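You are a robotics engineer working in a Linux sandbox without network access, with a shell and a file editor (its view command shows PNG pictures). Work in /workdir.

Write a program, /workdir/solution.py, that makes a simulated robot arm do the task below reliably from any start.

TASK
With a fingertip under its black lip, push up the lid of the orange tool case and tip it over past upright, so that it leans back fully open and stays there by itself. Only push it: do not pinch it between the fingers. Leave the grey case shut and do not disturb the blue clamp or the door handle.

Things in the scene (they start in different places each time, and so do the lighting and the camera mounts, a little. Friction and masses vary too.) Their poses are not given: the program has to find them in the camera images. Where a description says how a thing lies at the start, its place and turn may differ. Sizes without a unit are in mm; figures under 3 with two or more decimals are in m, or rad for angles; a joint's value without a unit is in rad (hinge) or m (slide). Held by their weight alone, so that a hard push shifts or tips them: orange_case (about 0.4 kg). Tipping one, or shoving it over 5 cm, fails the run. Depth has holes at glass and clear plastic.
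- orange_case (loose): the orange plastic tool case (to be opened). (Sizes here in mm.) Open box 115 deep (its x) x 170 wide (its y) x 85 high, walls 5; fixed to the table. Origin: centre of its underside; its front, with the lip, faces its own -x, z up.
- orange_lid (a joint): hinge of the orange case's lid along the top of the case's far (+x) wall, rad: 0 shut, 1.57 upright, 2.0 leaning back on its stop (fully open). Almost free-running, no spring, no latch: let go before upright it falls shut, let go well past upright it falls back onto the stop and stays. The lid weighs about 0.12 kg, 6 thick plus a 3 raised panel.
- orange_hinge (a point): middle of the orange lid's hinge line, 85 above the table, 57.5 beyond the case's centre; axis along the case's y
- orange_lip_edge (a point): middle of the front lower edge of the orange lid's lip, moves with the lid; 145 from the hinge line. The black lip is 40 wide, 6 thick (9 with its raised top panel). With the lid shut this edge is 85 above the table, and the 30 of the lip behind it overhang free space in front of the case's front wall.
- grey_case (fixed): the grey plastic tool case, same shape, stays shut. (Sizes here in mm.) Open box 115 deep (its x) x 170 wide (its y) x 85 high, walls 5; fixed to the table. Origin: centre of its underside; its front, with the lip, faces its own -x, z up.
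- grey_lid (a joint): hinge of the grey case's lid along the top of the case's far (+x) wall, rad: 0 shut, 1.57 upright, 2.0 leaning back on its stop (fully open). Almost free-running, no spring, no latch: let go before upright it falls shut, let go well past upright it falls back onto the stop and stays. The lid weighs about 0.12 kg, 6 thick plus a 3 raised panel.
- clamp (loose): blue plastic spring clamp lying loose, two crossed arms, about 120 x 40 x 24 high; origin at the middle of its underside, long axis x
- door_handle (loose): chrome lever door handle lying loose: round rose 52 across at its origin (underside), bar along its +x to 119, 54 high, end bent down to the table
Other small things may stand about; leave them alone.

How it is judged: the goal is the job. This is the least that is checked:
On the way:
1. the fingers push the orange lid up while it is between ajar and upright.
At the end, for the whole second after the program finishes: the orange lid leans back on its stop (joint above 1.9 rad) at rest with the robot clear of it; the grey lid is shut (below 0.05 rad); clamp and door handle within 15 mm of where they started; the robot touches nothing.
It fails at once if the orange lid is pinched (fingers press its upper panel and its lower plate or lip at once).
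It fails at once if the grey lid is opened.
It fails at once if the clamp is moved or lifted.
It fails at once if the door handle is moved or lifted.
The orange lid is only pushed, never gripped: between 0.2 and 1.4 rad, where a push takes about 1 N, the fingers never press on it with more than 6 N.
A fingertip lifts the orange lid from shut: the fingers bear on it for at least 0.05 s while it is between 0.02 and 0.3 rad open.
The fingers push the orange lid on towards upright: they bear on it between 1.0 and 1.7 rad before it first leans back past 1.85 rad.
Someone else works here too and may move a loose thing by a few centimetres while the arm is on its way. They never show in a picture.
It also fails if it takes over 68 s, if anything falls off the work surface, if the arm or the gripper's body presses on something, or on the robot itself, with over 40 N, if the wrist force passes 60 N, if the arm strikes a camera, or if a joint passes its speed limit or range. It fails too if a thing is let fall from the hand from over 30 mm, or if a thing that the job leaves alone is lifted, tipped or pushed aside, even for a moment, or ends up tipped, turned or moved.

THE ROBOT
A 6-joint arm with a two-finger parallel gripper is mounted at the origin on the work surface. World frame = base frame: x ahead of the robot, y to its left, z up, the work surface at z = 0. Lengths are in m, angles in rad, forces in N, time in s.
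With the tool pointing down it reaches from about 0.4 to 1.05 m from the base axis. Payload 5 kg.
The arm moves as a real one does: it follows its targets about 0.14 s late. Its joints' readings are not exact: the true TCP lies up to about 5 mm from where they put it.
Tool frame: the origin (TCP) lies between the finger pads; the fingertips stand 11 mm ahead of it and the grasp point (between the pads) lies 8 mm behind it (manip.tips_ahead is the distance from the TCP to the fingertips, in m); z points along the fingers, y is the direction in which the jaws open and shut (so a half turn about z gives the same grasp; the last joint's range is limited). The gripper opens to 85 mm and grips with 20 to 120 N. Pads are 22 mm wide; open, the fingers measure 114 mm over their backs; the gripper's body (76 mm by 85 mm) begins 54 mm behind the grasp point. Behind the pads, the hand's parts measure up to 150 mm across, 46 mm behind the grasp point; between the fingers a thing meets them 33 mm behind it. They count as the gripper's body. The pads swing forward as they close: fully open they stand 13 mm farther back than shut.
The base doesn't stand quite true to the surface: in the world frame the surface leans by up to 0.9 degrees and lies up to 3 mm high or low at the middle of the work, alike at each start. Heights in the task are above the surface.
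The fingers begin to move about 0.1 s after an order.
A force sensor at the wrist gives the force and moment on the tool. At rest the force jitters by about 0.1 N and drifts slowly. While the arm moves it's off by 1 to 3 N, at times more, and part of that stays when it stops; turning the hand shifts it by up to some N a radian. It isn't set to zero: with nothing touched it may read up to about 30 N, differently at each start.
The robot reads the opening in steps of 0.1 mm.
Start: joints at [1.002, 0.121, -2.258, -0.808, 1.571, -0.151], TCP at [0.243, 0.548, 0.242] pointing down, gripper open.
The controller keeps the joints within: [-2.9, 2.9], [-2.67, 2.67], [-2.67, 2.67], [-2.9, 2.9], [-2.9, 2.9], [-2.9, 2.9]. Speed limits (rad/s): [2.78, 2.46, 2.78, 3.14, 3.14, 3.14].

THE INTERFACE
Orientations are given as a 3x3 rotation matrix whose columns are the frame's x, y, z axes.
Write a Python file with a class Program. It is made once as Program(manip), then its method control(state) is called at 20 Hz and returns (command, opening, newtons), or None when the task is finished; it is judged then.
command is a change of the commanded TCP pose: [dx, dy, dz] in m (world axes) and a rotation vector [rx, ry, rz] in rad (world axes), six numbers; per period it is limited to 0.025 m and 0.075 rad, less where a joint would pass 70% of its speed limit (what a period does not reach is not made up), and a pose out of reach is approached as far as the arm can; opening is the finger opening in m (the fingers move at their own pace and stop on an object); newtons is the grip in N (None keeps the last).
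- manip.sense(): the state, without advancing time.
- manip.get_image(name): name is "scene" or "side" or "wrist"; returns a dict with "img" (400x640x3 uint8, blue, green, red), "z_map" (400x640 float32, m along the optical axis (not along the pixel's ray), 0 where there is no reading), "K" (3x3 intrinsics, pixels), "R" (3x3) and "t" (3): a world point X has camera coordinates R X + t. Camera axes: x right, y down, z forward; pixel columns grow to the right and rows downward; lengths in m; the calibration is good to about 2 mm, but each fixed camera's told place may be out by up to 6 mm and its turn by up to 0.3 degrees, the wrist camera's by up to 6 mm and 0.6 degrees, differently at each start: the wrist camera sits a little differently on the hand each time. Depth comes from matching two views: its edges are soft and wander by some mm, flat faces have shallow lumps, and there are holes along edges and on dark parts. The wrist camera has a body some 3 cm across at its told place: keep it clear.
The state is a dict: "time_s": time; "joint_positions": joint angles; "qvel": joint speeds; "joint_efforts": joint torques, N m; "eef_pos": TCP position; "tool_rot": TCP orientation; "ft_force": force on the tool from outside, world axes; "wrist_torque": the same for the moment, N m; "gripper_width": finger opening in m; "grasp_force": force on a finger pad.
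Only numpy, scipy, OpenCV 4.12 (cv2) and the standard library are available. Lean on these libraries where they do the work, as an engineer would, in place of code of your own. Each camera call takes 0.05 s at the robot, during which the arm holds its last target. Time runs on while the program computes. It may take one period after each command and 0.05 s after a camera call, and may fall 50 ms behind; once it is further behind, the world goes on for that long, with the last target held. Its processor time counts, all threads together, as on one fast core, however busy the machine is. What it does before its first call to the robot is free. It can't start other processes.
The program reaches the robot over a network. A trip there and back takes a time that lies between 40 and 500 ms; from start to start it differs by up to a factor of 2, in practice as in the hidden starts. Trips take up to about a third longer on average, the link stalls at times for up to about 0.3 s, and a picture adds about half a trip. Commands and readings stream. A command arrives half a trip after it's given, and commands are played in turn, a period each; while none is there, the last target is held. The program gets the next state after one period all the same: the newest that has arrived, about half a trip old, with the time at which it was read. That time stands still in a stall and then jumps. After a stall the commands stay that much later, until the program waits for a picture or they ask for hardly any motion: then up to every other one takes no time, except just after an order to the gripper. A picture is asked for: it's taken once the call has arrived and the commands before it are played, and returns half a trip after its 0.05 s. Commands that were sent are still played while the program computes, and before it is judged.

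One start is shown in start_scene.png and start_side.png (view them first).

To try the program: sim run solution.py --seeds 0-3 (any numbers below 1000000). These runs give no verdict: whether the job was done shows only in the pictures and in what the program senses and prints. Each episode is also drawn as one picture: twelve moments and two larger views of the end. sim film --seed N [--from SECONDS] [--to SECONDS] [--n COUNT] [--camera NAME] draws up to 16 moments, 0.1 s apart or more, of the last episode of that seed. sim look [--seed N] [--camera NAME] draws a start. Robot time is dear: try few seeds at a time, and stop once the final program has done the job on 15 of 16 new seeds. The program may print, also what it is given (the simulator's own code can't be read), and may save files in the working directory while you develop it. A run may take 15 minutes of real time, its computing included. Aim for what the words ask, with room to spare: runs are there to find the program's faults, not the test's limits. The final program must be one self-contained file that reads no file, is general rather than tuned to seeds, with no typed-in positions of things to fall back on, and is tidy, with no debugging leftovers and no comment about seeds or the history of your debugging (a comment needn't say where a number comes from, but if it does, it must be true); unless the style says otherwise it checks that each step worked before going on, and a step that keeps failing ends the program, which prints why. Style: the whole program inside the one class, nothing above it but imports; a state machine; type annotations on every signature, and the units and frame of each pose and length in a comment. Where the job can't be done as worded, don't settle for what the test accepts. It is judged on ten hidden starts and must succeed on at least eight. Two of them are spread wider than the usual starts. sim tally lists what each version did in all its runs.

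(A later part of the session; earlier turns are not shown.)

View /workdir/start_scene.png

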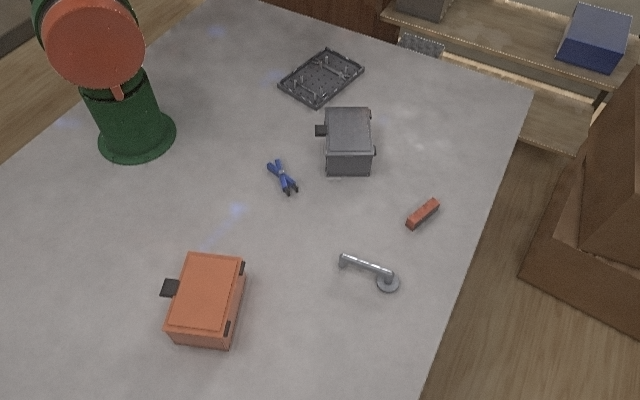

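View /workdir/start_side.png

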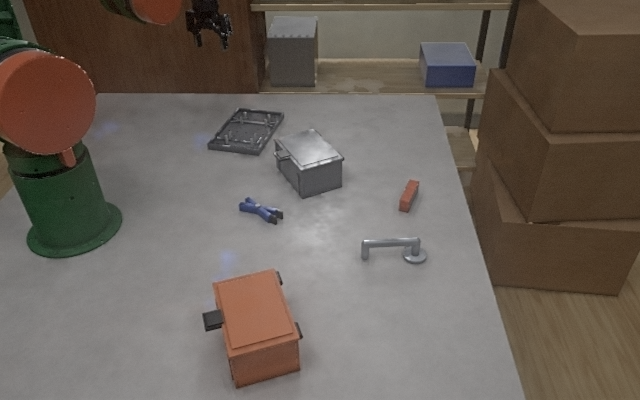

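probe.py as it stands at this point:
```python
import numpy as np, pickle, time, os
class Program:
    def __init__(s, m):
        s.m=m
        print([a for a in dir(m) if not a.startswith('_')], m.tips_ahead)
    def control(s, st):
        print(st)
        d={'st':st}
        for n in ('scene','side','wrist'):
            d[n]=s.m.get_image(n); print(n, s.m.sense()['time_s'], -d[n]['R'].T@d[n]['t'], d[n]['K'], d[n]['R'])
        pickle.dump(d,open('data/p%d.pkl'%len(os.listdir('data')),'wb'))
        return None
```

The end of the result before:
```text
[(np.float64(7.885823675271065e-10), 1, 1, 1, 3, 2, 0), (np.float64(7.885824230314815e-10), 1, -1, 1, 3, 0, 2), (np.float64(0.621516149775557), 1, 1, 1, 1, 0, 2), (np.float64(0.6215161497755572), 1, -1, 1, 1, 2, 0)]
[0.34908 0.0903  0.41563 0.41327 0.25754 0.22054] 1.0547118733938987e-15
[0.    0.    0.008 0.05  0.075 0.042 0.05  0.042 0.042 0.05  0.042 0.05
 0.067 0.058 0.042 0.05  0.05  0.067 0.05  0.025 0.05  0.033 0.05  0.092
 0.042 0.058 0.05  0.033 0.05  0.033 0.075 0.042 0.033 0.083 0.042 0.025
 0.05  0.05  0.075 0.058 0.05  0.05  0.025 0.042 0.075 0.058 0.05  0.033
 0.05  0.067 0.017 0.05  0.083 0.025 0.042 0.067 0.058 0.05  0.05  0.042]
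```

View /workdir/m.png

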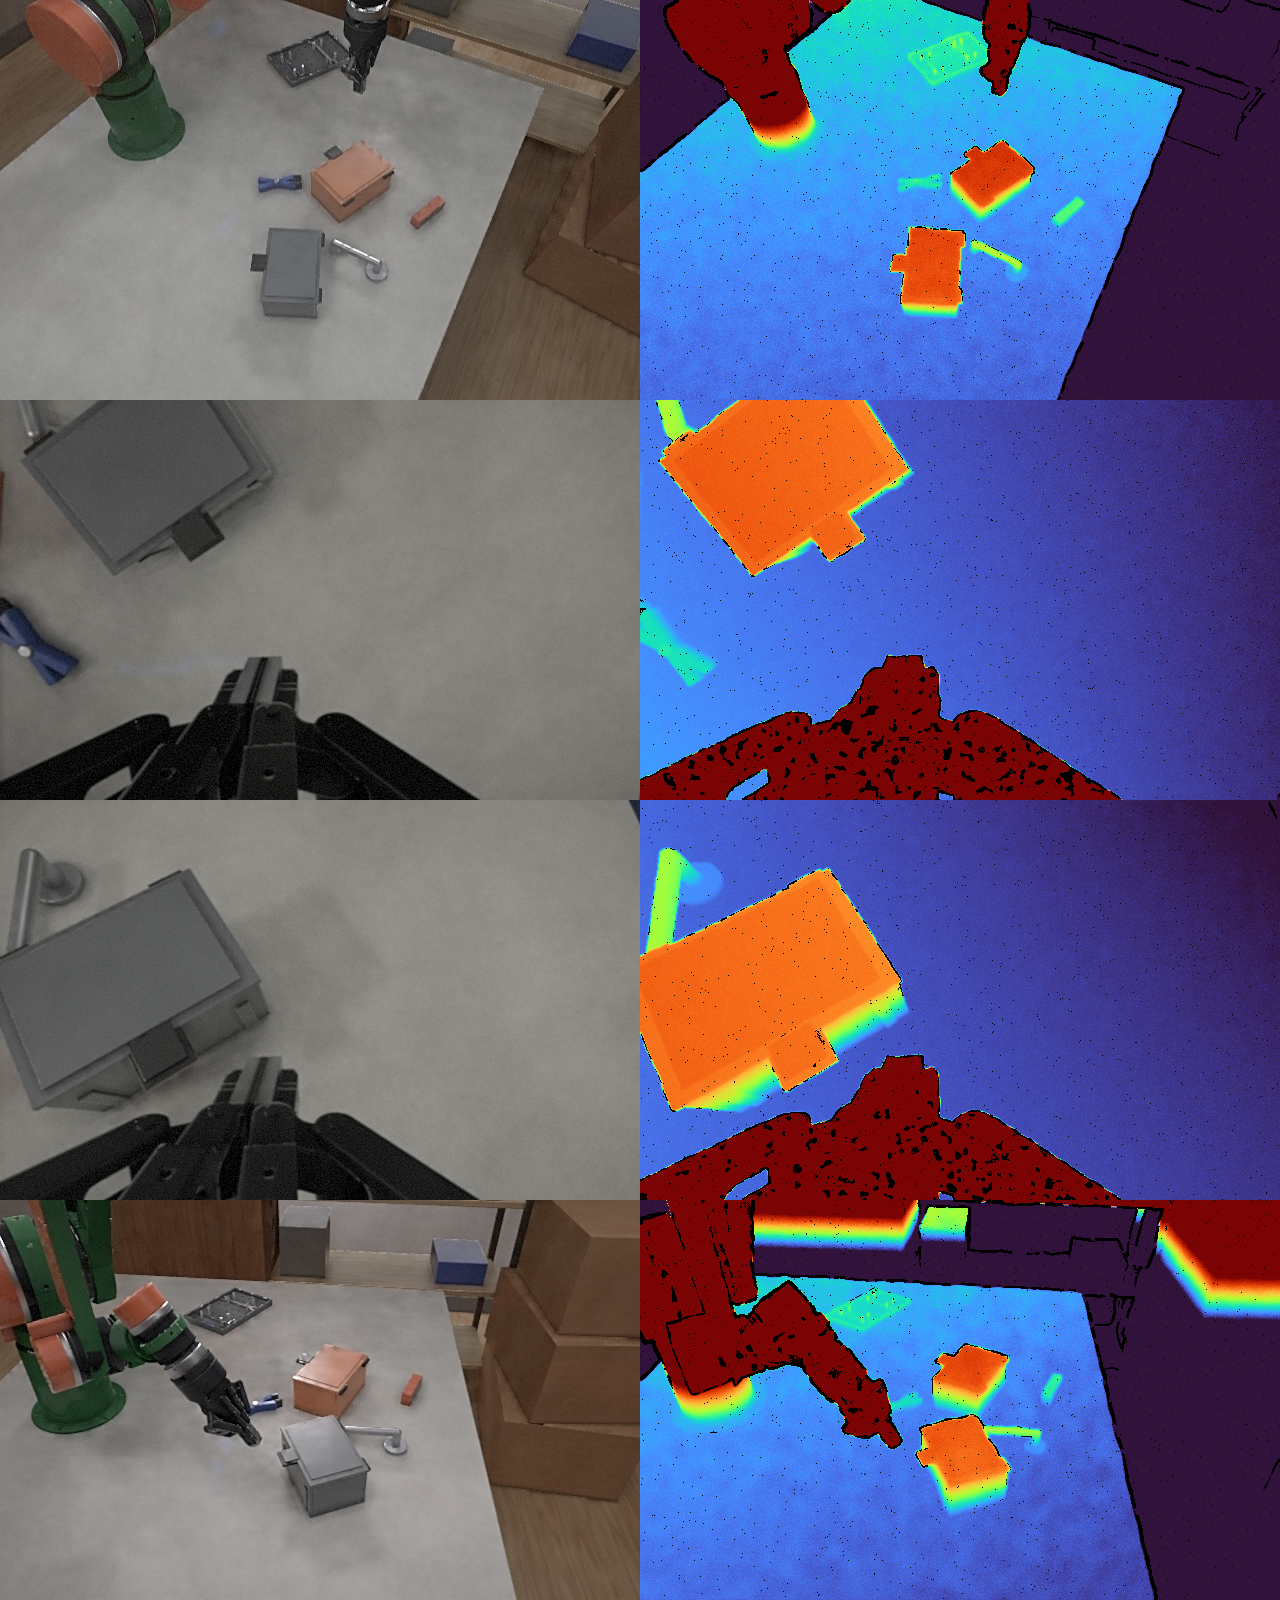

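```bash
cd /workdir; for s in $(seq 9 40); do sim look --seed $s --camera scene >/dev/null; done; cat > dist.py <<'E'
import cv2,numpy as np,pickle,glob
ds=[pickle.load(open(f'data/p{i}.pkl','rb'))['scene'] for i in (0,1)]
d=ds[0]
def bp(uv,z):
    c=-d['R'].T@d['t'];r=np.c_[uv,np.ones(len(uv))]@np.linalg.inv(d['K']).T@d['R'];return c+r*((z-c[2])/r[:,2:])
ims=[]
for i in list(range(1,9))+list(range(10,42)):
    im=cv2.imread(f'pics/look_{i}.png');im=cv2.resize(im,(640,400));hsv=cv2.cvtColor(im,cv2.COLOR_BGR2HSV)
    m=((hsv[...,0]<14)&(hsv[...,1]>80)&(hsv[...,2]>120)).astype('u1');m[:,:175][:130]=0;m[:,470:]=0;m[:70]=0
    n,l,st,c=cv2.connectedComponentsWithStats(m);k=1+st[1:,4].argmax()
    p=bp(c[k:k+1],.075)[0];print(i,p.round(2),np.hypot(*p[:2]).round(2))
    if i>9: ims.append(im[30:400,90:500])
cv2.imwrite('m.png',cv2.resize(np.vstack([np.hstack(ims[i:i+8]) for i in range(0,32,8)]),None,fx=.6,fy=.6,interpolation=cv2.INTER_AREA))
E
python3 dist.py
```

View /workdir/m.png

```text
1 [ 0.53 -0.13  0.07] 0.55
2 [0.61 0.2  0.07] 0.64
3 [ 0.59 -0.22  0.07] 0.63
4 [0.63 0.14 0.07] 0.64
5 [ 0.5  -0.13  0.07] 0.52
6 [0.63 0.11 0.07] 0.64
7 [ 0.58 -0.04  0.07] 0.58
8 [0.61 0.24 0.07] 0.65
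10 [ 0.56 -0.29  0.07] 0.63
11 [0.58 0.12 0.08] 0.59
12 [0.55 0.13 0.07] 0.57
13 [ 0.64 -0.16  0.07] 0.66
14 [ 0.49 -0.21  0.07] 0.53
15 [ 0.49 -0.29  0.07] 0.57
16 [0.57 0.33 0.07] 0.66
17 [ 0.59 -0.22  0.07] 0.63
18 [0.82 0.09 0.07] 0.82
19 [ 0.56 -0.23  0.07] 0.61
20 [ 0.49 -0.29  0.07] 0.57
21 [ 0.52 -0.32  0.07] 0.61
22 [0.58 0.15 0.07] 0.6
23 [ 0.59 -0.24  0.07] 0.63
24 [0.84 0.08 0.08] 0.84
25 [ 0.56 -0.16  0.07] 0.58
26 [0.57 0.14 0.08] 0.58
27 [0.64 0.15 0.07] 0.66
28 [0.55 0.29 0.07] 0.63
29 [0.82 0.08 0.07] 0.83
30 [0.59 0.26 0.07] 0.64
31 [0.52 0.32 0.07] 0.61
32 [ 0.62 -0.3   0.07] 0.69
33 [ 0.53 -0.22  0.07] 0.57
34 [ 0.55 -0.17  0.07] 0.58
35 [0.78 0.1  0.07] 0.78
36 [ 0.52 -0.19  0.07] 0.55
37 [0.59 0.18 0.07] 0.62
38 [ 0.55 -0.28  0.07] 0.61
39 [0.59 0.17 0.07] 0.61
40 [ 0.54 -0.16  0.07] 0.56
41 [ 0.57 -0.23  0.07] 0.61
```

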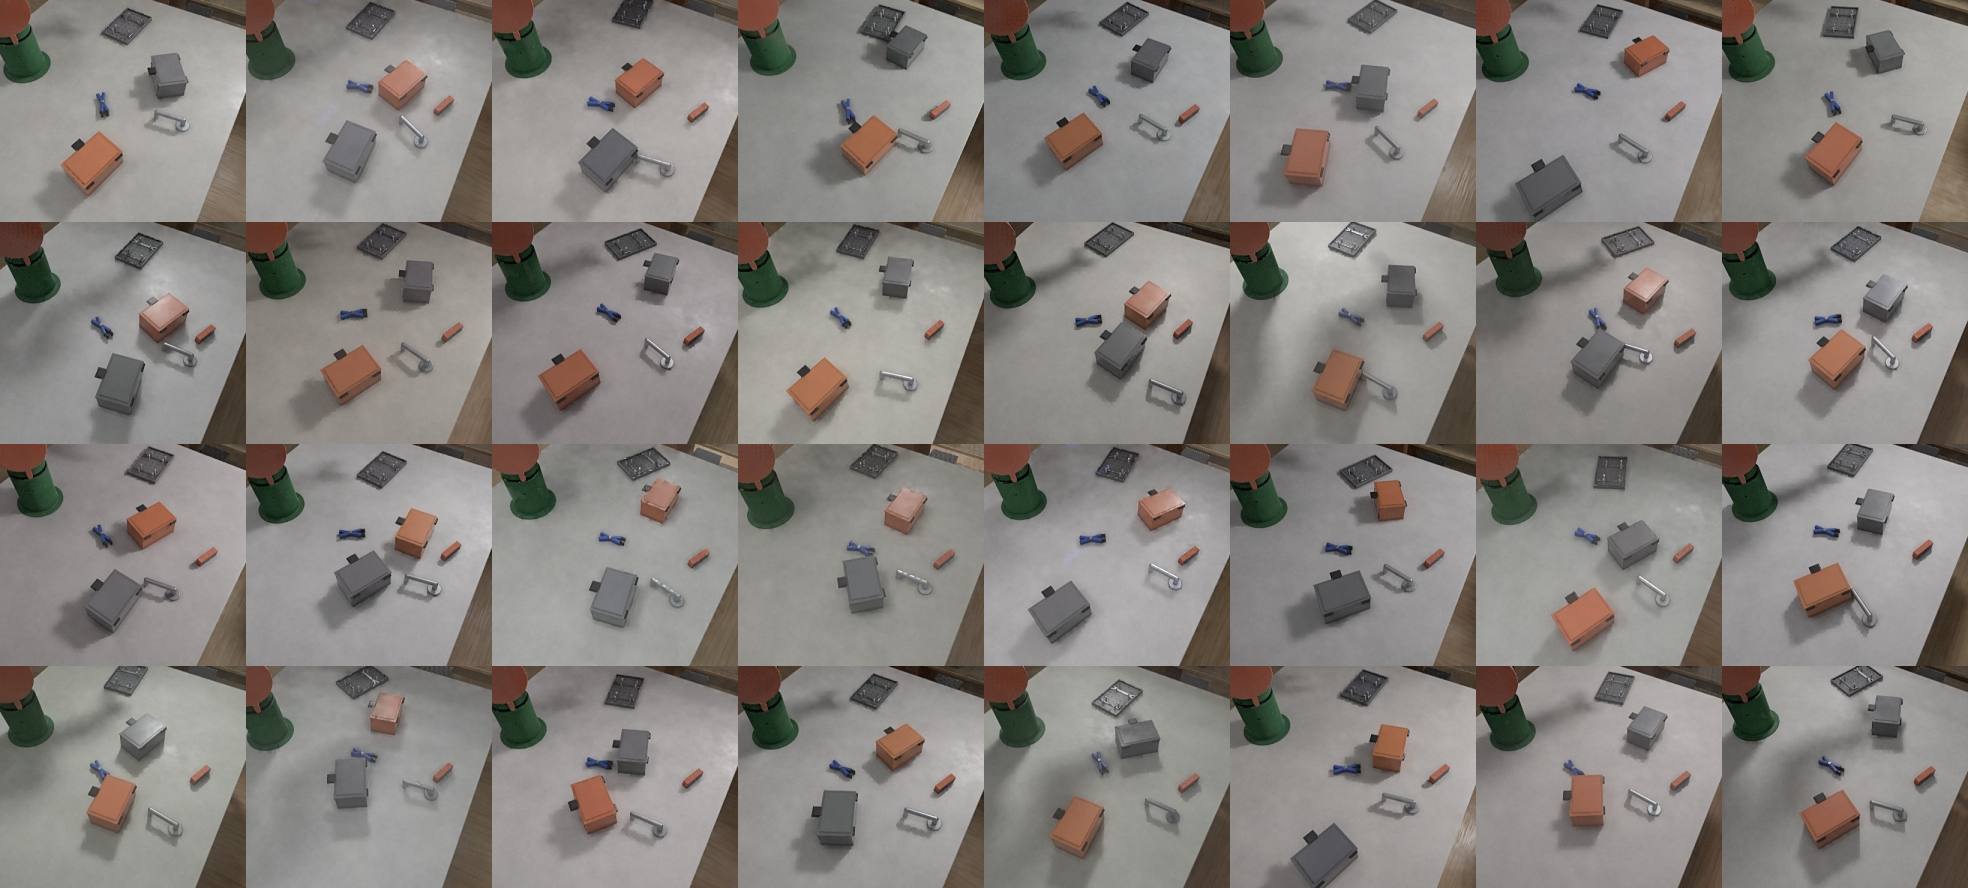

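```bash
cd /workdir; cat > probe.py <<'E'
import pickle, os
class Program:
    def __init__(s, m): s.m=m
    def control(s, st):
        d={'st':st}
        for n in ('scene','side'): d[n]=s.m.get_image(n)
        pickle.dump(d,open('data/p%d.pkl'%len([f for f in os.listdir('data') if f[0]=='p']),'wb'))
E
for s in 5 13 28 35; do sim run probe.py --seeds $s | head -1; done
cat > arm.py <<'E'
import numpy as np,pickle,cv2
from scipy.spatial.transform import Rotation as Ro
log,ims=pickle.load(open('data/k.pkl','rb'))
def rz(a):return Ro.from_euler('z',a).as_matrix()
def ry(a):return Ro.from_euler('y',a).as_matrix()
def cloud(d):
    v,u=np.mgrid[:400,:640];X=(np.stack([u,v,u*0+1],-1)@np.linalg.inv(d['K']).T*d['z_map'][...,None]-d['t'])@d['R']
    m=d['z_map']>0;return X[m],d['img'][m]
out=[]
for i in (1,3,4):
    q=ims[i]['st']['joint_positions'];B=rz(q[0])
    X,C=map(np.vstack,zip(*[cloud(ims[i][n]) for n in('scene','side')]));X=X@B
    m=(X[:,2]>.02)&(abs(X[:,1])<.3);X,C=X[m],C[m]
    J=[np.array([0,0,.349])];
    for a,l in((q[1],.4156),(q[1]-q[2],.4133),(q[1]-q[2]+q[3],.2575)):J.append(J[-1]+ry(a)[:,2]*l)
    row=[]
    for ax,o in((2,.0),(1,-.35)):
        im=np.full((700,900,3),255,'u1')
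        f=lambda P:(np.c_[(P[:,0]+.2)*1000,700-(P[:,ax]-o)*1000]).astype(int)
        for g in range(0,900,50):im[:,g]=220;im[min(g,699)]=220
        o_=np.argsort(X[:,2] if ax==1 else -X[:,1])
        for p,c in zip(f(X[o_]),C[o_]):cv2.circle(im,tuple(map(int,p)),1,tuple(map(int,c)),-1)
        for p in f(np.array(J)):cv2.circle(im,tuple(map(int,p)),5,(255,0,255),-1)
        row.append(im)
    out.append(np.hstack(row))
cv2.imwrite('m.png',np.vstack(out))
E
python3 arm.py
```

View /workdir/m.png

```text
seed 5: ran (2.34 s)
seed 13: ran (1.87 s)
seed 28: ran (2.01 s)
seed 35: ran (2.23 s)
```

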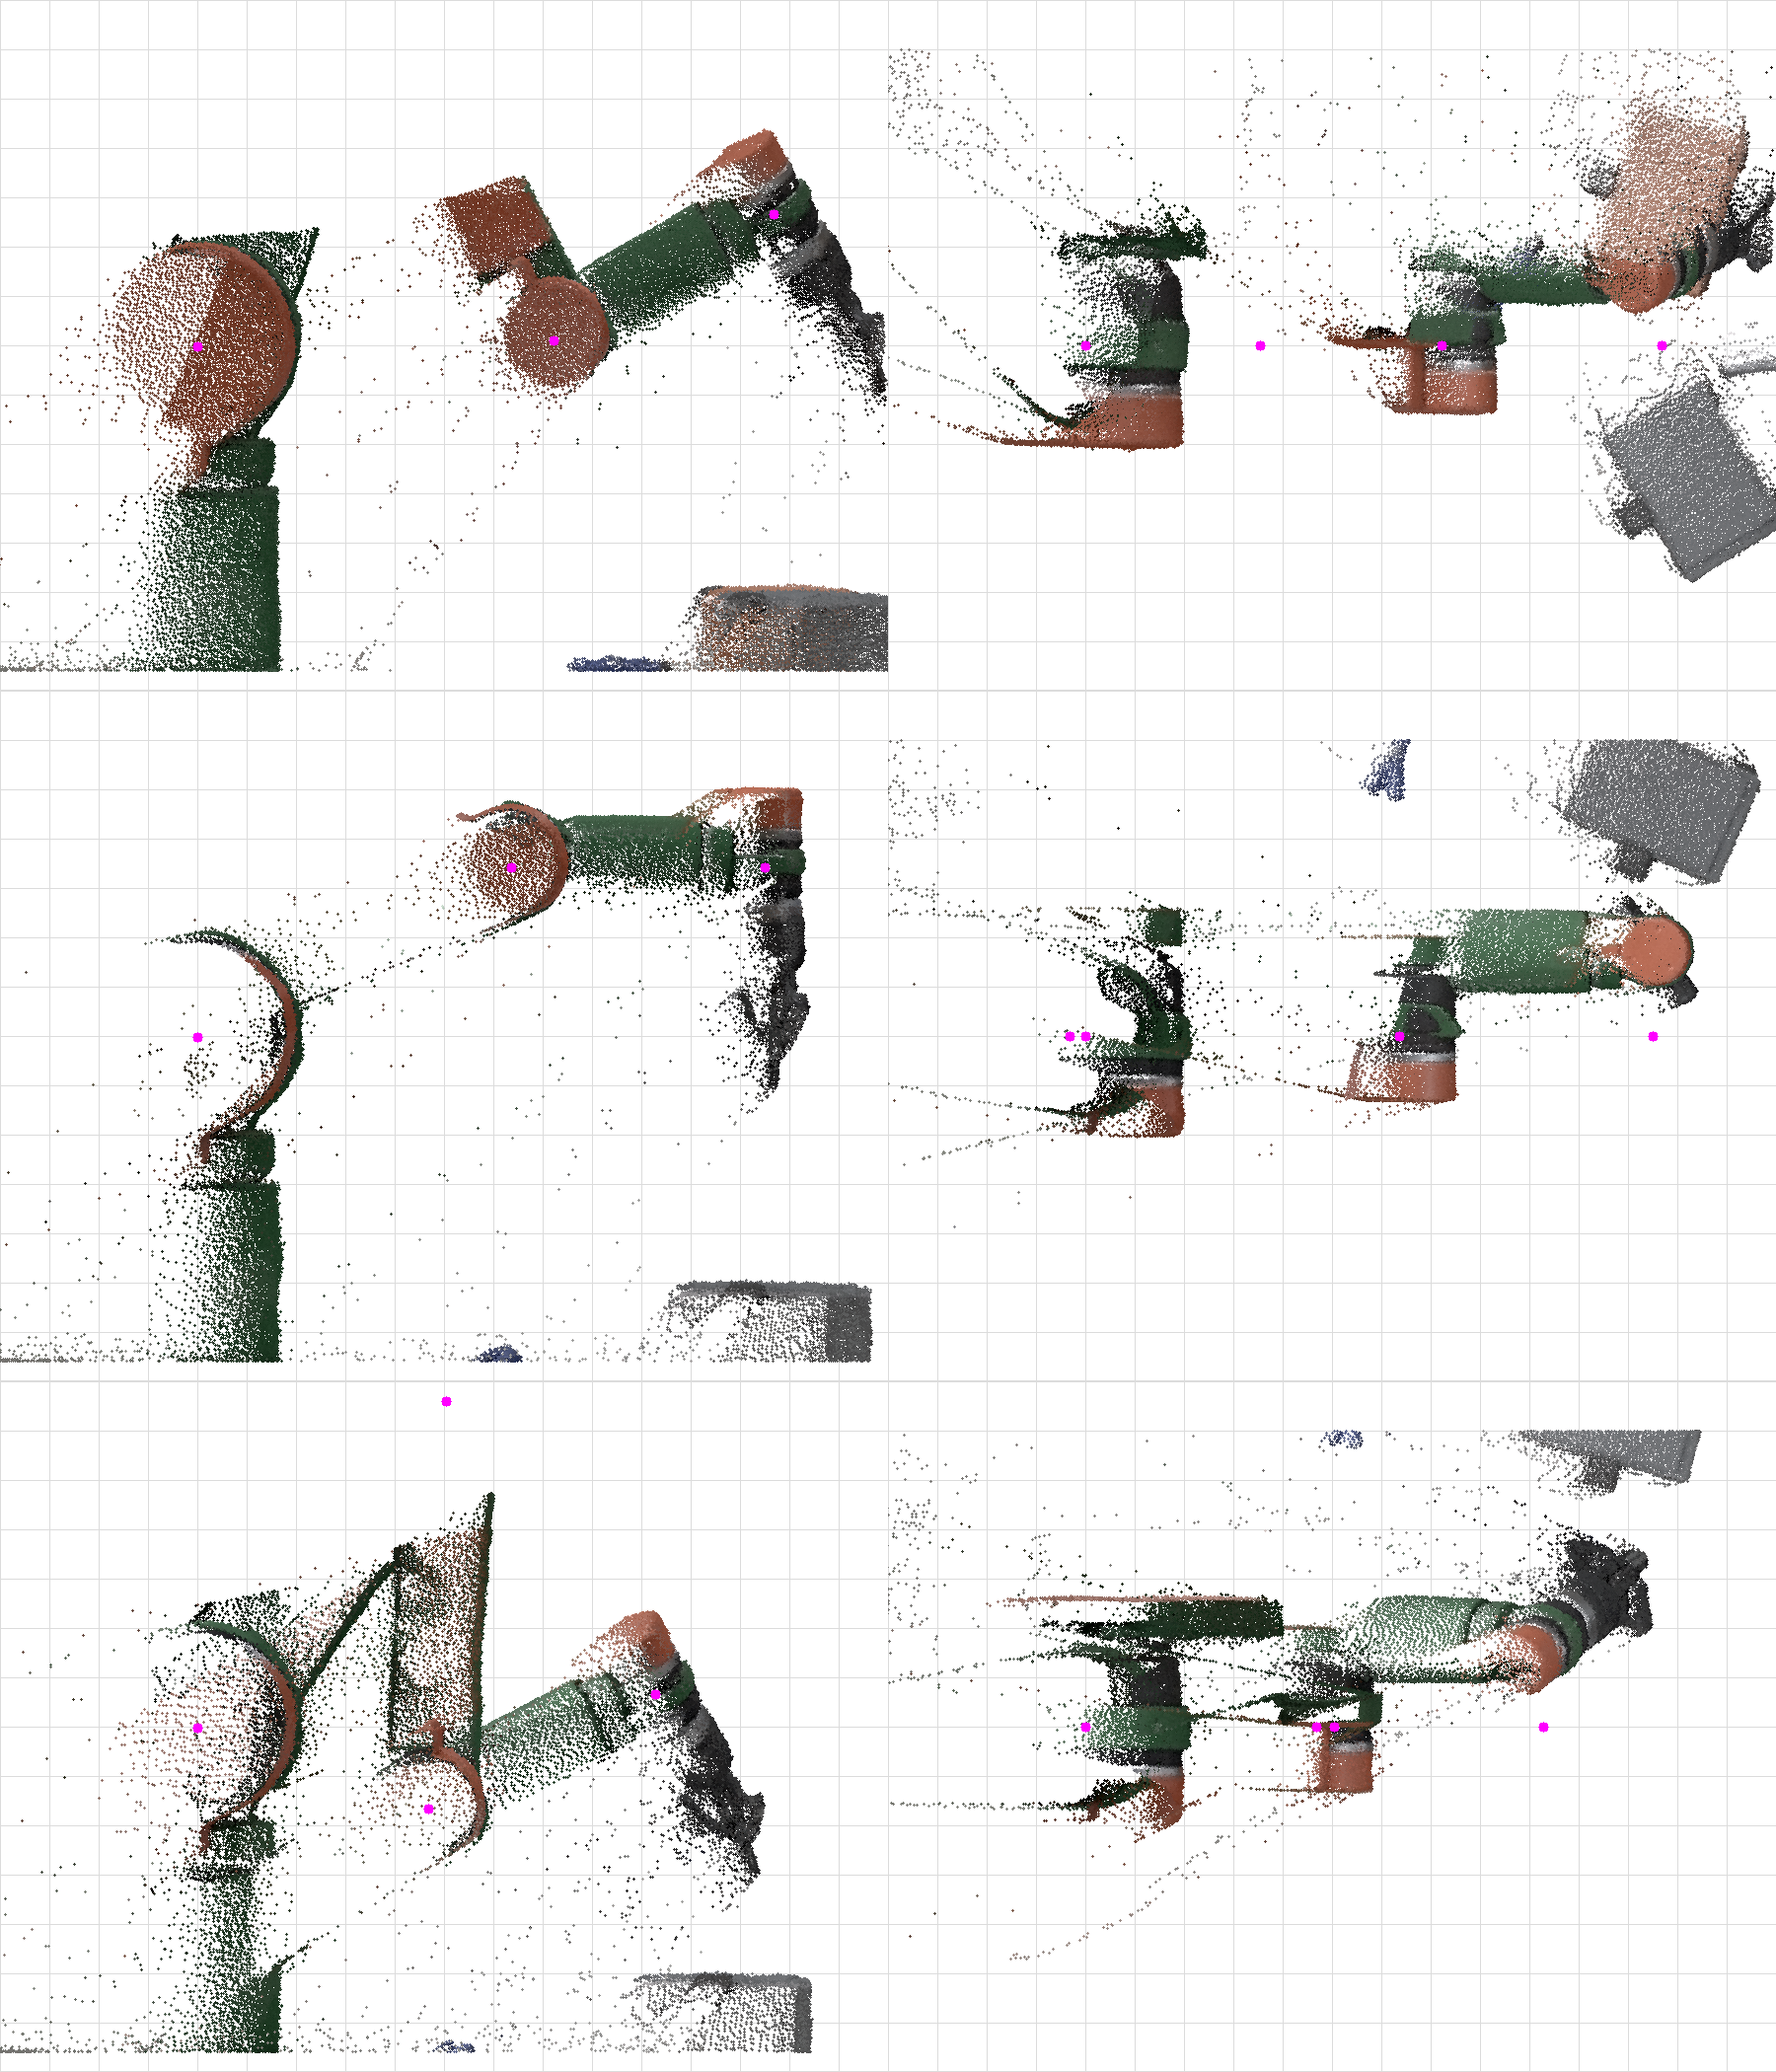

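```bash
cd /workdir; cat > grip.py <<'E'
import numpy as np,pickle,cv2
log,ims=pickle.load(open('data/k.pkl','rb'))
def cloud(d):
    v,u=np.mgrid[:400,:640];X=(np.stack([u,v,u*0+1],-1)@np.linalg.inv(d['K']).T*d['z_map'][...,None]-d['t'])@d['R']
    m=d['z_map']>0;return X[m],d['img'][m]
out=[]
for names in (('wrist',),('scene','side')):
  XS,CS=[],[]
  for i in (2,3,4):
    st=ims[i]['st']
    X,C=map(np.vstack,zip(*[cloud(ims[i][n]) for n in names]));X=(X-st['eef_pos'])@st['tool_rot']
    m=(abs(X[:,0])<.08)&(abs(X[:,1])<.08)&(X[:,2]<.03)&(X[:,2]>-.15);XS.append(X[m]);CS.append(C[m])
  X=np.vstack(XS);C=np.clip(np.vstack(CS)*2.,0,200);row=[]
  for ax in(1,0):
    im=np.full((720,640,3),255,'u1')
    for g in range(0,720,40):im[:,min(g,639)]=220;im[g]=220
    im[:,320]=(0,0,255);im[600]=(0,0,255)
    for p,c in zip(np.c_[X[:,ax]*4000+320,X[:,2]*4000+600].astype(int),C):cv2.circle(im,tuple(map(int,p)),int(len(names)>1),tuple(map(int,c)),-1)
    row.append(im)
  out.append(np.hstack(row))
cv2.imwrite('m.png',np.vstack(out))
d=ims[3]['wrist'];st=ims[3]['st'];print((-d['R'].T@d['t']-st['eef_pos'])@st['tool_rot'], d['R']@st['tool_rot'])
for f in range(6):
  for n in('scene','side'):
    d=pickle.load(open(f'data/p{f}.pkl','rb'))[n];X,C=cloud(d);C=C.astype(float)
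    m=(abs(X[:,2]-.092)<.012)&(X[:,0]>.3)&(X[:,0]<.75)&(abs(X[:,1])<.5)&(C[:,2]>1.15*C[:,0]+10)
    p=X[m,:2];p=p[np.linalg.norm(p-np.median(p,0),axis=1)<.11];r=cv2.minAreaRect(p.astype('f4'));print(f,n,np.round(r[0],3),np.round(r[1],3),round(r[2]),np.hypot(*r[0]).round(3),np.median(C[m],0))
E
python3 grip.py
```

View /workdir/m.png

```text
[ 0.070285    0.02355831 -0.13045405] [[-3.80822864e-04  9.99999828e-01  4.46196518e-04]
 [-9.60454960e-01 -2.41526393e-04 -2.78435290e-01]
 [-2.78435134e-01 -5.34586184e-04  9.60454887e-01]]
0 scene [ 0.524 -0.117] [0.126 0.175] 32 0.537 [ 75. 100. 158.]
0 side [ 0.521 -0.119] [0.125 0.181] 31 0.534 [ 60.  87. 145.]
1 scene [0.601 0.103] [0.185 0.133] 69 0.609 [104. 122. 163.]
1 side [0.602 0.101] [0.182 0.127] 69 0.61 [115. 130. 171.]
2 scene [ 0.514 -0.14 ] [0.127 0.179] 13 0.532 [ 64.  85. 142.]
2 side [ 0.512 -0.139] [0.126 0.182] 13 0.531 [ 63.  86. 147.]
3 scene [ 0.489 -0.225] [0.174 0.134] 70 0.538 [ 64.  88. 136.]
3 side [ 0.487 -0.223] [0.181 0.131] 72 0.535 [ 66.  92. 145.]
4 scene [0.564 0.274] [0.182 0.126] 88 0.627 [129. 139. 174.]
4 side [0.563 0.263] [0.176 0.125] 89 0.621 [ 91. 108. 153.]
5 scene [ 0.527 -0.184] [0.125 0.18 ] 51 0.558 [ 76.  98. 161.]
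5 side [ 0.515 -0.188] [0.144 0.176] 52 0.548 [ 81. 101. 159.]
```

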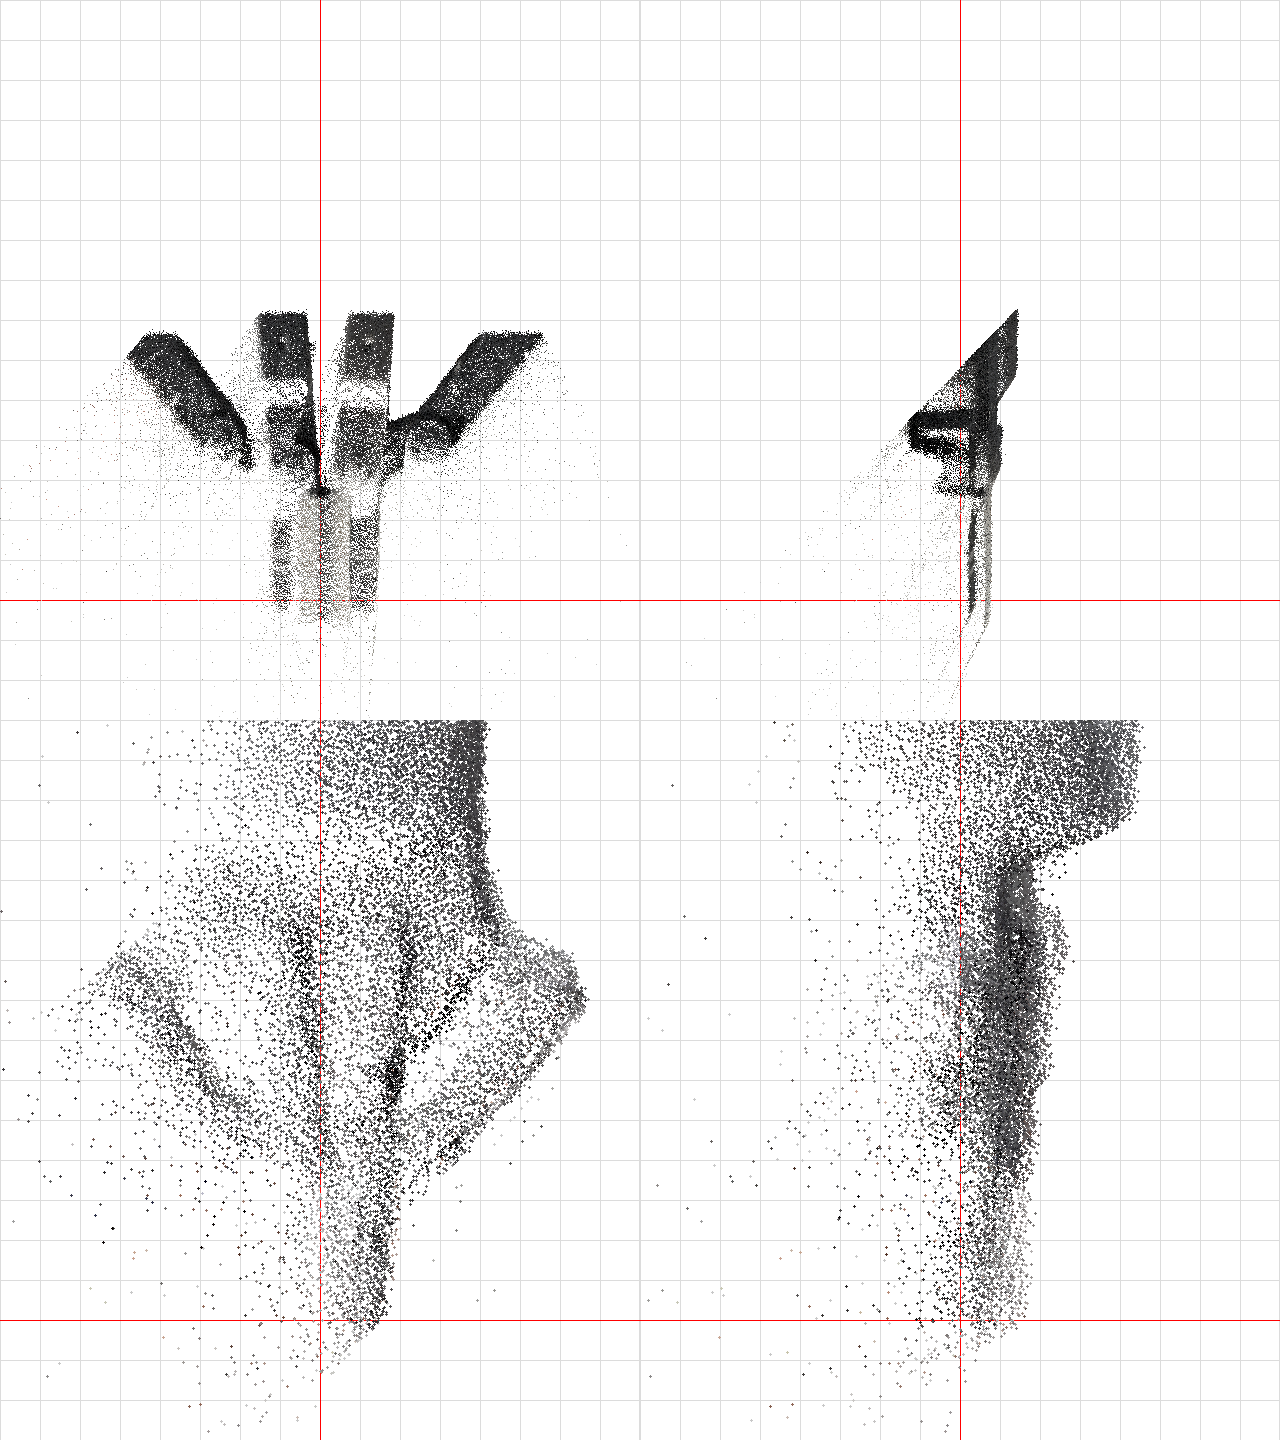

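```bash
cd /workdir; cat > feas.py <<'E'
import numpy as np
def ik(p,d):
    w=p-.22054*d;rho=np.hypot(*w[:2]);q1=np.arctan2(w[1],w[0])-np.arcsin(.0903/rho)
    e=np.array([np.cos(q1),np.sin(q1),0]);t=np.arctan2(d@e,-d[2])
    r=w@e-.25754*np.cos(t);z=w[2]-.25754*np.sin(t);D=np.hypot(r,z-.349)
    q3=np.arccos((D*D-.41563**2-.41327**2)/(2*.41563*.41327))
    return r,z,q3
for r in(.39,.42,.45,.48,.52,.56):
    print('r',r,' cols d_t -0.8..0.8')
    for dr in np.arange(.7,-.45,-.1):
        s=''
        for dt in np.arange(-.8,.81,.1):
            if dr*dr+dt*dt>.8:s+='   ';continue
            d=np.array([dr,dt,-np.sqrt(1-dr*dr-dt*dt)]);o=' ok'
            for z in(.06,.10,.14):
                a,b,q=ik(np.array([r,0,z]),d)
                if q>2.63:o='  q'
                elif a<.16:o='  b'
                elif b<.1:o='  z'
            s+=o
        print('%5.1f'%dr,s)
E
python3 feas.py
```

```text
r 0.39  cols d_t -0.8..0.8
  0.7            b  b  b  b  b  b  b  q  q  q  q         
  0.6         b  b  b  b  q  q  q  q  q  q  q  q  q      
  0.5      b  b  q  q  q  q  q  q  q  q  q  q  q  q  q   
  0.4      q  q  q  q  q  q  q  q  q  q  q  q  q  q  q  q
  0.3   q  q  q  q  q  q  q  q  q  q  q  q  q  q  q  q  q
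  0.2   q  q  q  q  q  q  q  q  q  q  q  q  q  q  q  q  q
  0.1   q  q  q  q  q  q  q  q  q  q  q  q  q  q  q  q  q
  0.0   q  q  q  q  q  q  q  q  q  q  q  q  q  q  q  q ok
 -0.1   q  q  q  q  q  q  q  q  q  q  q  q  q  q  q ok ok
 -0.2  ok ok  q  q  q  q  q  q  q  q  q  q  q  q ok ok ok
 -0.3  ok ok ok ok ok  q  q  q  q  q  q ok ok ok ok ok ok
 -0.4  ok ok ok ok ok ok ok ok ok ok ok ok ok ok ok ok ok
r 0.42  cols d_t -0.8..0.8
  0.7            b  b  b  b  b  b  b  b  b  q  q         
  0.6         b  b  b  b  b  q  q  q  q  q  q  q  q      
  0.5      b  b  b  q  q  q  q  q  q  q  q  q  q  q  q   
  0.4      b  q  q  q  q  q  q  q  q  q  q  q  q  q  q  q
  0.3   q  q  q  q  q  q  q  q  q  q  q  q  q  q  q  q  q
  0.2   q  q  q  q  q  q  q  q  q  q  q  q  q  q  q  q  q
  0.1   q  q  q  q  q  q  q  q  q  q  q  q  q  q  q  q ok
  0.0   q  q  q  q  q  q  q  q  q  q  q  q  q  q  q ok ok
 -0.1  ok ok  q  q  q  q  q  q  q  q  q  q  q  q ok ok ok
 -0.2  ok ok ok ok ok  q  q  q  q  q  q ok ok ok ok ok ok
 -0.3  ok ok ok ok ok ok ok ok ok ok ok ok ok ok ok ok ok
 -0.4  ok ok ok ok ok ok ok ok ok ok ok ok ok ok ok ok ok
r 0.45  cols d_t -0.8..0.8
  0.7            b  b  b  b  b  b  b  b  b  b  b         
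  0.6         b  b  b  b  b  b  q  q  q  q  q  q  q      
  0.5      b  b  b  b  q  q  q  q  q  q  q  q  q  q  q   
  0.4      b  b  q  q  q  q  q  q  q  q  q  q  q  q  q  q
  0.3  ok  q  q  q  q  q  q  q  q  q  q  q  q  q  q  q  q
  0.2   q  q  q  q  q  q  q  q  q  q  q  q  q  q  q  q  q
  0.1   q  q  q  q  q  q  q  q  q  q  q  q  q  q  q  q ok
  0.0  ok ok  q  q  q  q  q  q  q  q  q  q  q  q ok ok ok
 -0.1  ok ok ok ok ok ok  q  q  q  q ok ok ok ok ok ok ok
 -0.2  ok ok ok ok ok ok ok ok ok ok ok ok ok ok ok ok ok
 -0.3  ok ok ok ok ok ok ok ok ok ok ok ok ok ok ok ok ok
 -0.4  ok ok ok ok ok ok ok ok ok ok ok ok ok ok ok ok ok
r 0.48  cols d_t -0.8..0.8
  0.7            z  b  b  b  b  b  b  b  b  b  b         
  0.6         z  z  b  b  b  b  b  b  b  q  q  q  q      
  0.5      z  z  z  b  b  b  q  q  q  q  q  q  q  q  q   
  0.4      z ok ok  b  q  q  q  q  q  q  q  q  q  q  q  q
  0.3  ok ok ok  q  q  q  q  q  q  q  q  q  q  q  q  q  q
  0.2  ok ok ok  q  q  q  q  q  q  q  q  q  q  q  q  q ok
  0.1  ok ok ok ok  q  q  q  q  q  q  q  q  q  q ok ok ok
  0.0  ok ok ok ok ok ok ok ok ok ok ok ok ok ok ok ok ok
 -0.1  ok ok ok ok ok ok ok ok ok ok ok ok ok ok ok ok ok
 -0.2  ok ok ok ok ok ok ok ok ok ok ok ok ok ok ok ok ok
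 -0.3  ok ok ok ok ok ok ok ok ok ok ok ok ok ok ok ok ok
 -0.4  ok ok ok ok ok ok ok ok ok ok ok ok ok ok ok ok ok
r 0.52  cols d_t -0.8..0.8
  0.7            z  z  z  z  z  z  z  z  b  b  b         
  0.6         z  z  z  z  z  z  z  z  z  z  b  b  b      
  0.5      z  z  z  z ok ok ok ok ok ok ok ok ok ok  q   
  0.4      z  z ok ok ok ok ok ok ok  q  q  q  q  q  q ok
  0.3  ok ok ok ok ok ok ok ok ok  q  q  q  q  q ok ok ok
  0.2  ok ok ok ok ok ok ok ok ok ok ok ok ok ok ok ok ok
  0.1  ok ok ok ok ok ok ok ok ok ok ok ok ok ok ok ok ok
  0.0  ok ok ok ok ok ok ok ok ok ok ok ok ok ok ok ok ok
 -0.1  ok ok ok ok ok ok ok ok ok ok ok ok ok ok ok ok ok
 -0.2  ok ok ok ok ok ok ok ok ok ok ok ok ok ok ok ok ok
 -0.3  ok ok ok ok ok ok ok ok ok ok ok ok ok ok ok ok ok
 -0.4  ok ok ok ok ok ok ok ok ok ok ok ok ok ok ok ok ok
r 0.56  cols d_t -0.8..0.8
  0.7            z  z  z  z  z  z  z  z  z  z  z         
  0.6         z  z  z  z  z  z  z  z  z  z  z  z  z      
  0.5      z  z  z  z ok ok ok ok ok ok ok ok ok ok ok   
  0.4      z  z ok ok ok ok ok ok ok ok ok ok ok ok ok ok
  0.3   z ok ok ok ok ok ok ok ok ok ok ok ok ok ok ok ok
  0.2  ok ok ok ok ok ok ok ok ok ok ok ok ok ok ok ok ok
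  0.1  ok ok ok ok ok ok ok ok ok ok ok ok ok ok ok ok ok
  0.0  ok ok ok ok ok ok ok ok ok ok ok ok ok ok ok ok ok
 -0.1  ok ok ok ok ok ok ok ok ok ok ok ok ok ok ok ok ok
 -0.2  ok ok ok ok ok ok ok ok ok ok ok ok ok ok ok ok ok
 -0.3  ok ok ok ok ok ok ok ok ok ok ok ok ok ok ok ok ok
 -0.4  ok ok ok ok ok ok ok ok ok ok ok ok ok ok ok ok ok
```

```bash
cd /workdir; cat > feas2.py <<'E'
import numpy as np
from scipy.spatial.transform import Rotation as Ro
def ik(p,d):
    w=p-.22054*d;rho=np.hypot(*w[:2]);q1=np.arctan2(w[1],w[0])-np.arcsin(.0903/rho)
    e=np.array([np.cos(q1),np.sin(q1),0]);t=np.arctan2(d@e,-d[2])
    r=w@e-.25754*np.cos(t);z=w[2]-.25754*np.sin(t);D=np.hypot(r,z-.349)
    return D-.1935,r-.14,z-.09
for b in (50,55,60):
 print('beta',b,' smallest lean (side -,+) with 8 mm reach margin; cols delta -60..60')
 for r in(.47,.5,.53,.56,.6,.68):
  out=''
  for dl in range(-60,61,15):
    C=Ro.from_euler('z',dl,degrees=True).as_matrix();o=[]
    for s in(-1,1):
      for g in(0,5,10,15,20,25,30,35,-10,-20,99):
        m=[]
        for th,dy,dz in((0,-.03,.05),(0,-.03,-.01),(0,0,-.01),(0,0,0),(.2,0,0),(.4,0,0),(.6,0,0),(.9,0,0),(1.3,0,0),(1.8,0,0)):
          R=Ro.from_euler('YX',[g,s*b],degrees=True).as_matrix()@np.diag([1,-1,-1])
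          E=np.array([.0575-.13*np.cos(th),s*(-.02+dy),.085+.13*np.sin(th)+dz]);p=E-R@[.011,s*.0425,-.02]
          m.append(ik(C@p+[r,0,0],C@R[:,2]))
        m=np.min(m,0)
        if m[0]>.008 and m[1]>.02 and m[2]>.01:break
      o.append(g)
    out+='  %3d,%3d'%tuple(o)
  print('%.2f'%r,out)
E
python3 feas2.py
```

```text
beta 50  smallest lean (side -,+) with 8 mm reach margin; cols delta -60..60
0.47     0, 99    0, 99    0, 35    0, 20   15,  5   30,  0   99,  0   99,  0   99,  0
0.50     0, 99    0, 99    0, 30    0, 15   10,  0   25,  0   99,  0   99,  0   99,  0
0.53     0, 99    0, 99    0, 25    0, 10    0,  0   15,  0   10,  0   30,  0   99,  0
0.56     0, 30    0, 35    0, 20    0,  5    0,  0    0,  0    0,  0   30,  0   99,  0
0.60     0, 25    0,  0    0,  0    0,  0    0,  0    0,  0    0,  0   35,  0   99,  0
0.68     0, 30    0,  0    0,  0    0,  0    0,  0    0,  0    0,  0   35,  0   99,  0
beta 55  smallest lean (side -,+) with 8 mm reach margin; cols delta -60..60
0.47     0, 99    0, 99    0, 35    0, 20   15,  0   30,  0   99,  0   99,  0   99,  0
0.50     0, 99    0, 99    0, 30    0, 15    5,  0   25,  0   99,  0   99,  0   99,  0
0.53     0, 99    0, 99    0, 25    0, 10    0,  0   15,  0   10,  0   99,  0   99,  0
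0.56     0, 99    0, 99    0, 20    0,  0    0,  0    0,  0   10,  0   99,  0   99,  0
0.60     0, 99    0,  5    0,  5    0,  0    0,  0    0,  0   10,  0   99,  0   99,  0
0.68     0, 99    0, 10    0,  0    0,  0    0,  0    0,  0   10,  0   99,  0   99,  0
beta 60  smallest lean (side -,+) with 8 mm reach margin; cols delta -60..60
0.47     0, 99    0, 99    0, 35    0, 15   10,  0   35,  0   99,  0   99,  0   99,  0
0.50     0, 99    0, 99    0, 35    0, 10    5,  0   25,  0   99,  0   99,  0   99,  0
0.53     0, 99    0, 99    0, 25    0,  5    0,  0   15,  0   20,  0   99,  0   99,  0
0.56     0, 99    0, 99    0, 20    0,  0    0,  0    0,  0   20,  0   99,  0   99,  0
0.60     0, 99    0, 15    0,  5    0,  0    0,  0    0,  0   20,  0   99,  0   99,  0
0.68     0, 99    0, 20    0,  0    0,  0    0,  0    0,  0   25,  0   99,  0   99,  0
```

```bash
cd /workdir; cat > pads.py <<'E'
import numpy as np,pickle,cv2
out=[]
for f in(0,1):
  D=pickle.load(open(f'data/p{f}.pkl','rb'));d=D['wrist'];st=D['st']
  v,u=np.mgrid[:400,:640];X=(np.stack([u,v,u*0+1],-1)@np.linalg.inv(d['K']).T*d['z_map'][...,None]-d['t'])@d['R']
  X=(X-st['eef_pos'])@st['tool_rot'];m=(d['z_map']>0)&(d['z_map']<.2);X=X[m];C=np.clip(d['img'][m]*2.,0,200);row=[]
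  for ax,sel in((2,X[:,0]>-1),(0,(X[:,2]>-.03)&(X[:,2]<-.01))):
    im=np.full((480,900,3),255,'u1')
    for g in range(0,900,30):im[:,g]=230;im[min(g,479)]=230
    im[:,450]=(0,0,255);im[360 if ax else 240]=(0,0,255)
    for p,c in zip(np.c_[X[sel,1]*6000+450,X[sel,ax]*6000+(360 if ax else 240)].astype(int),C[sel]):cv2.circle(im,tuple(map(int,p)),0,tuple(map(int,c)),-1)
    row.append(im)
  row.append(cv2.resize(np.clip(d['img']*1.5,0,255).astype('u1'),(768,480)))
  out.append(np.hstack(row))
cv2.imwrite('m.png',np.vstack(out))
E
python3 pads.py
```

View /workdir/m.png

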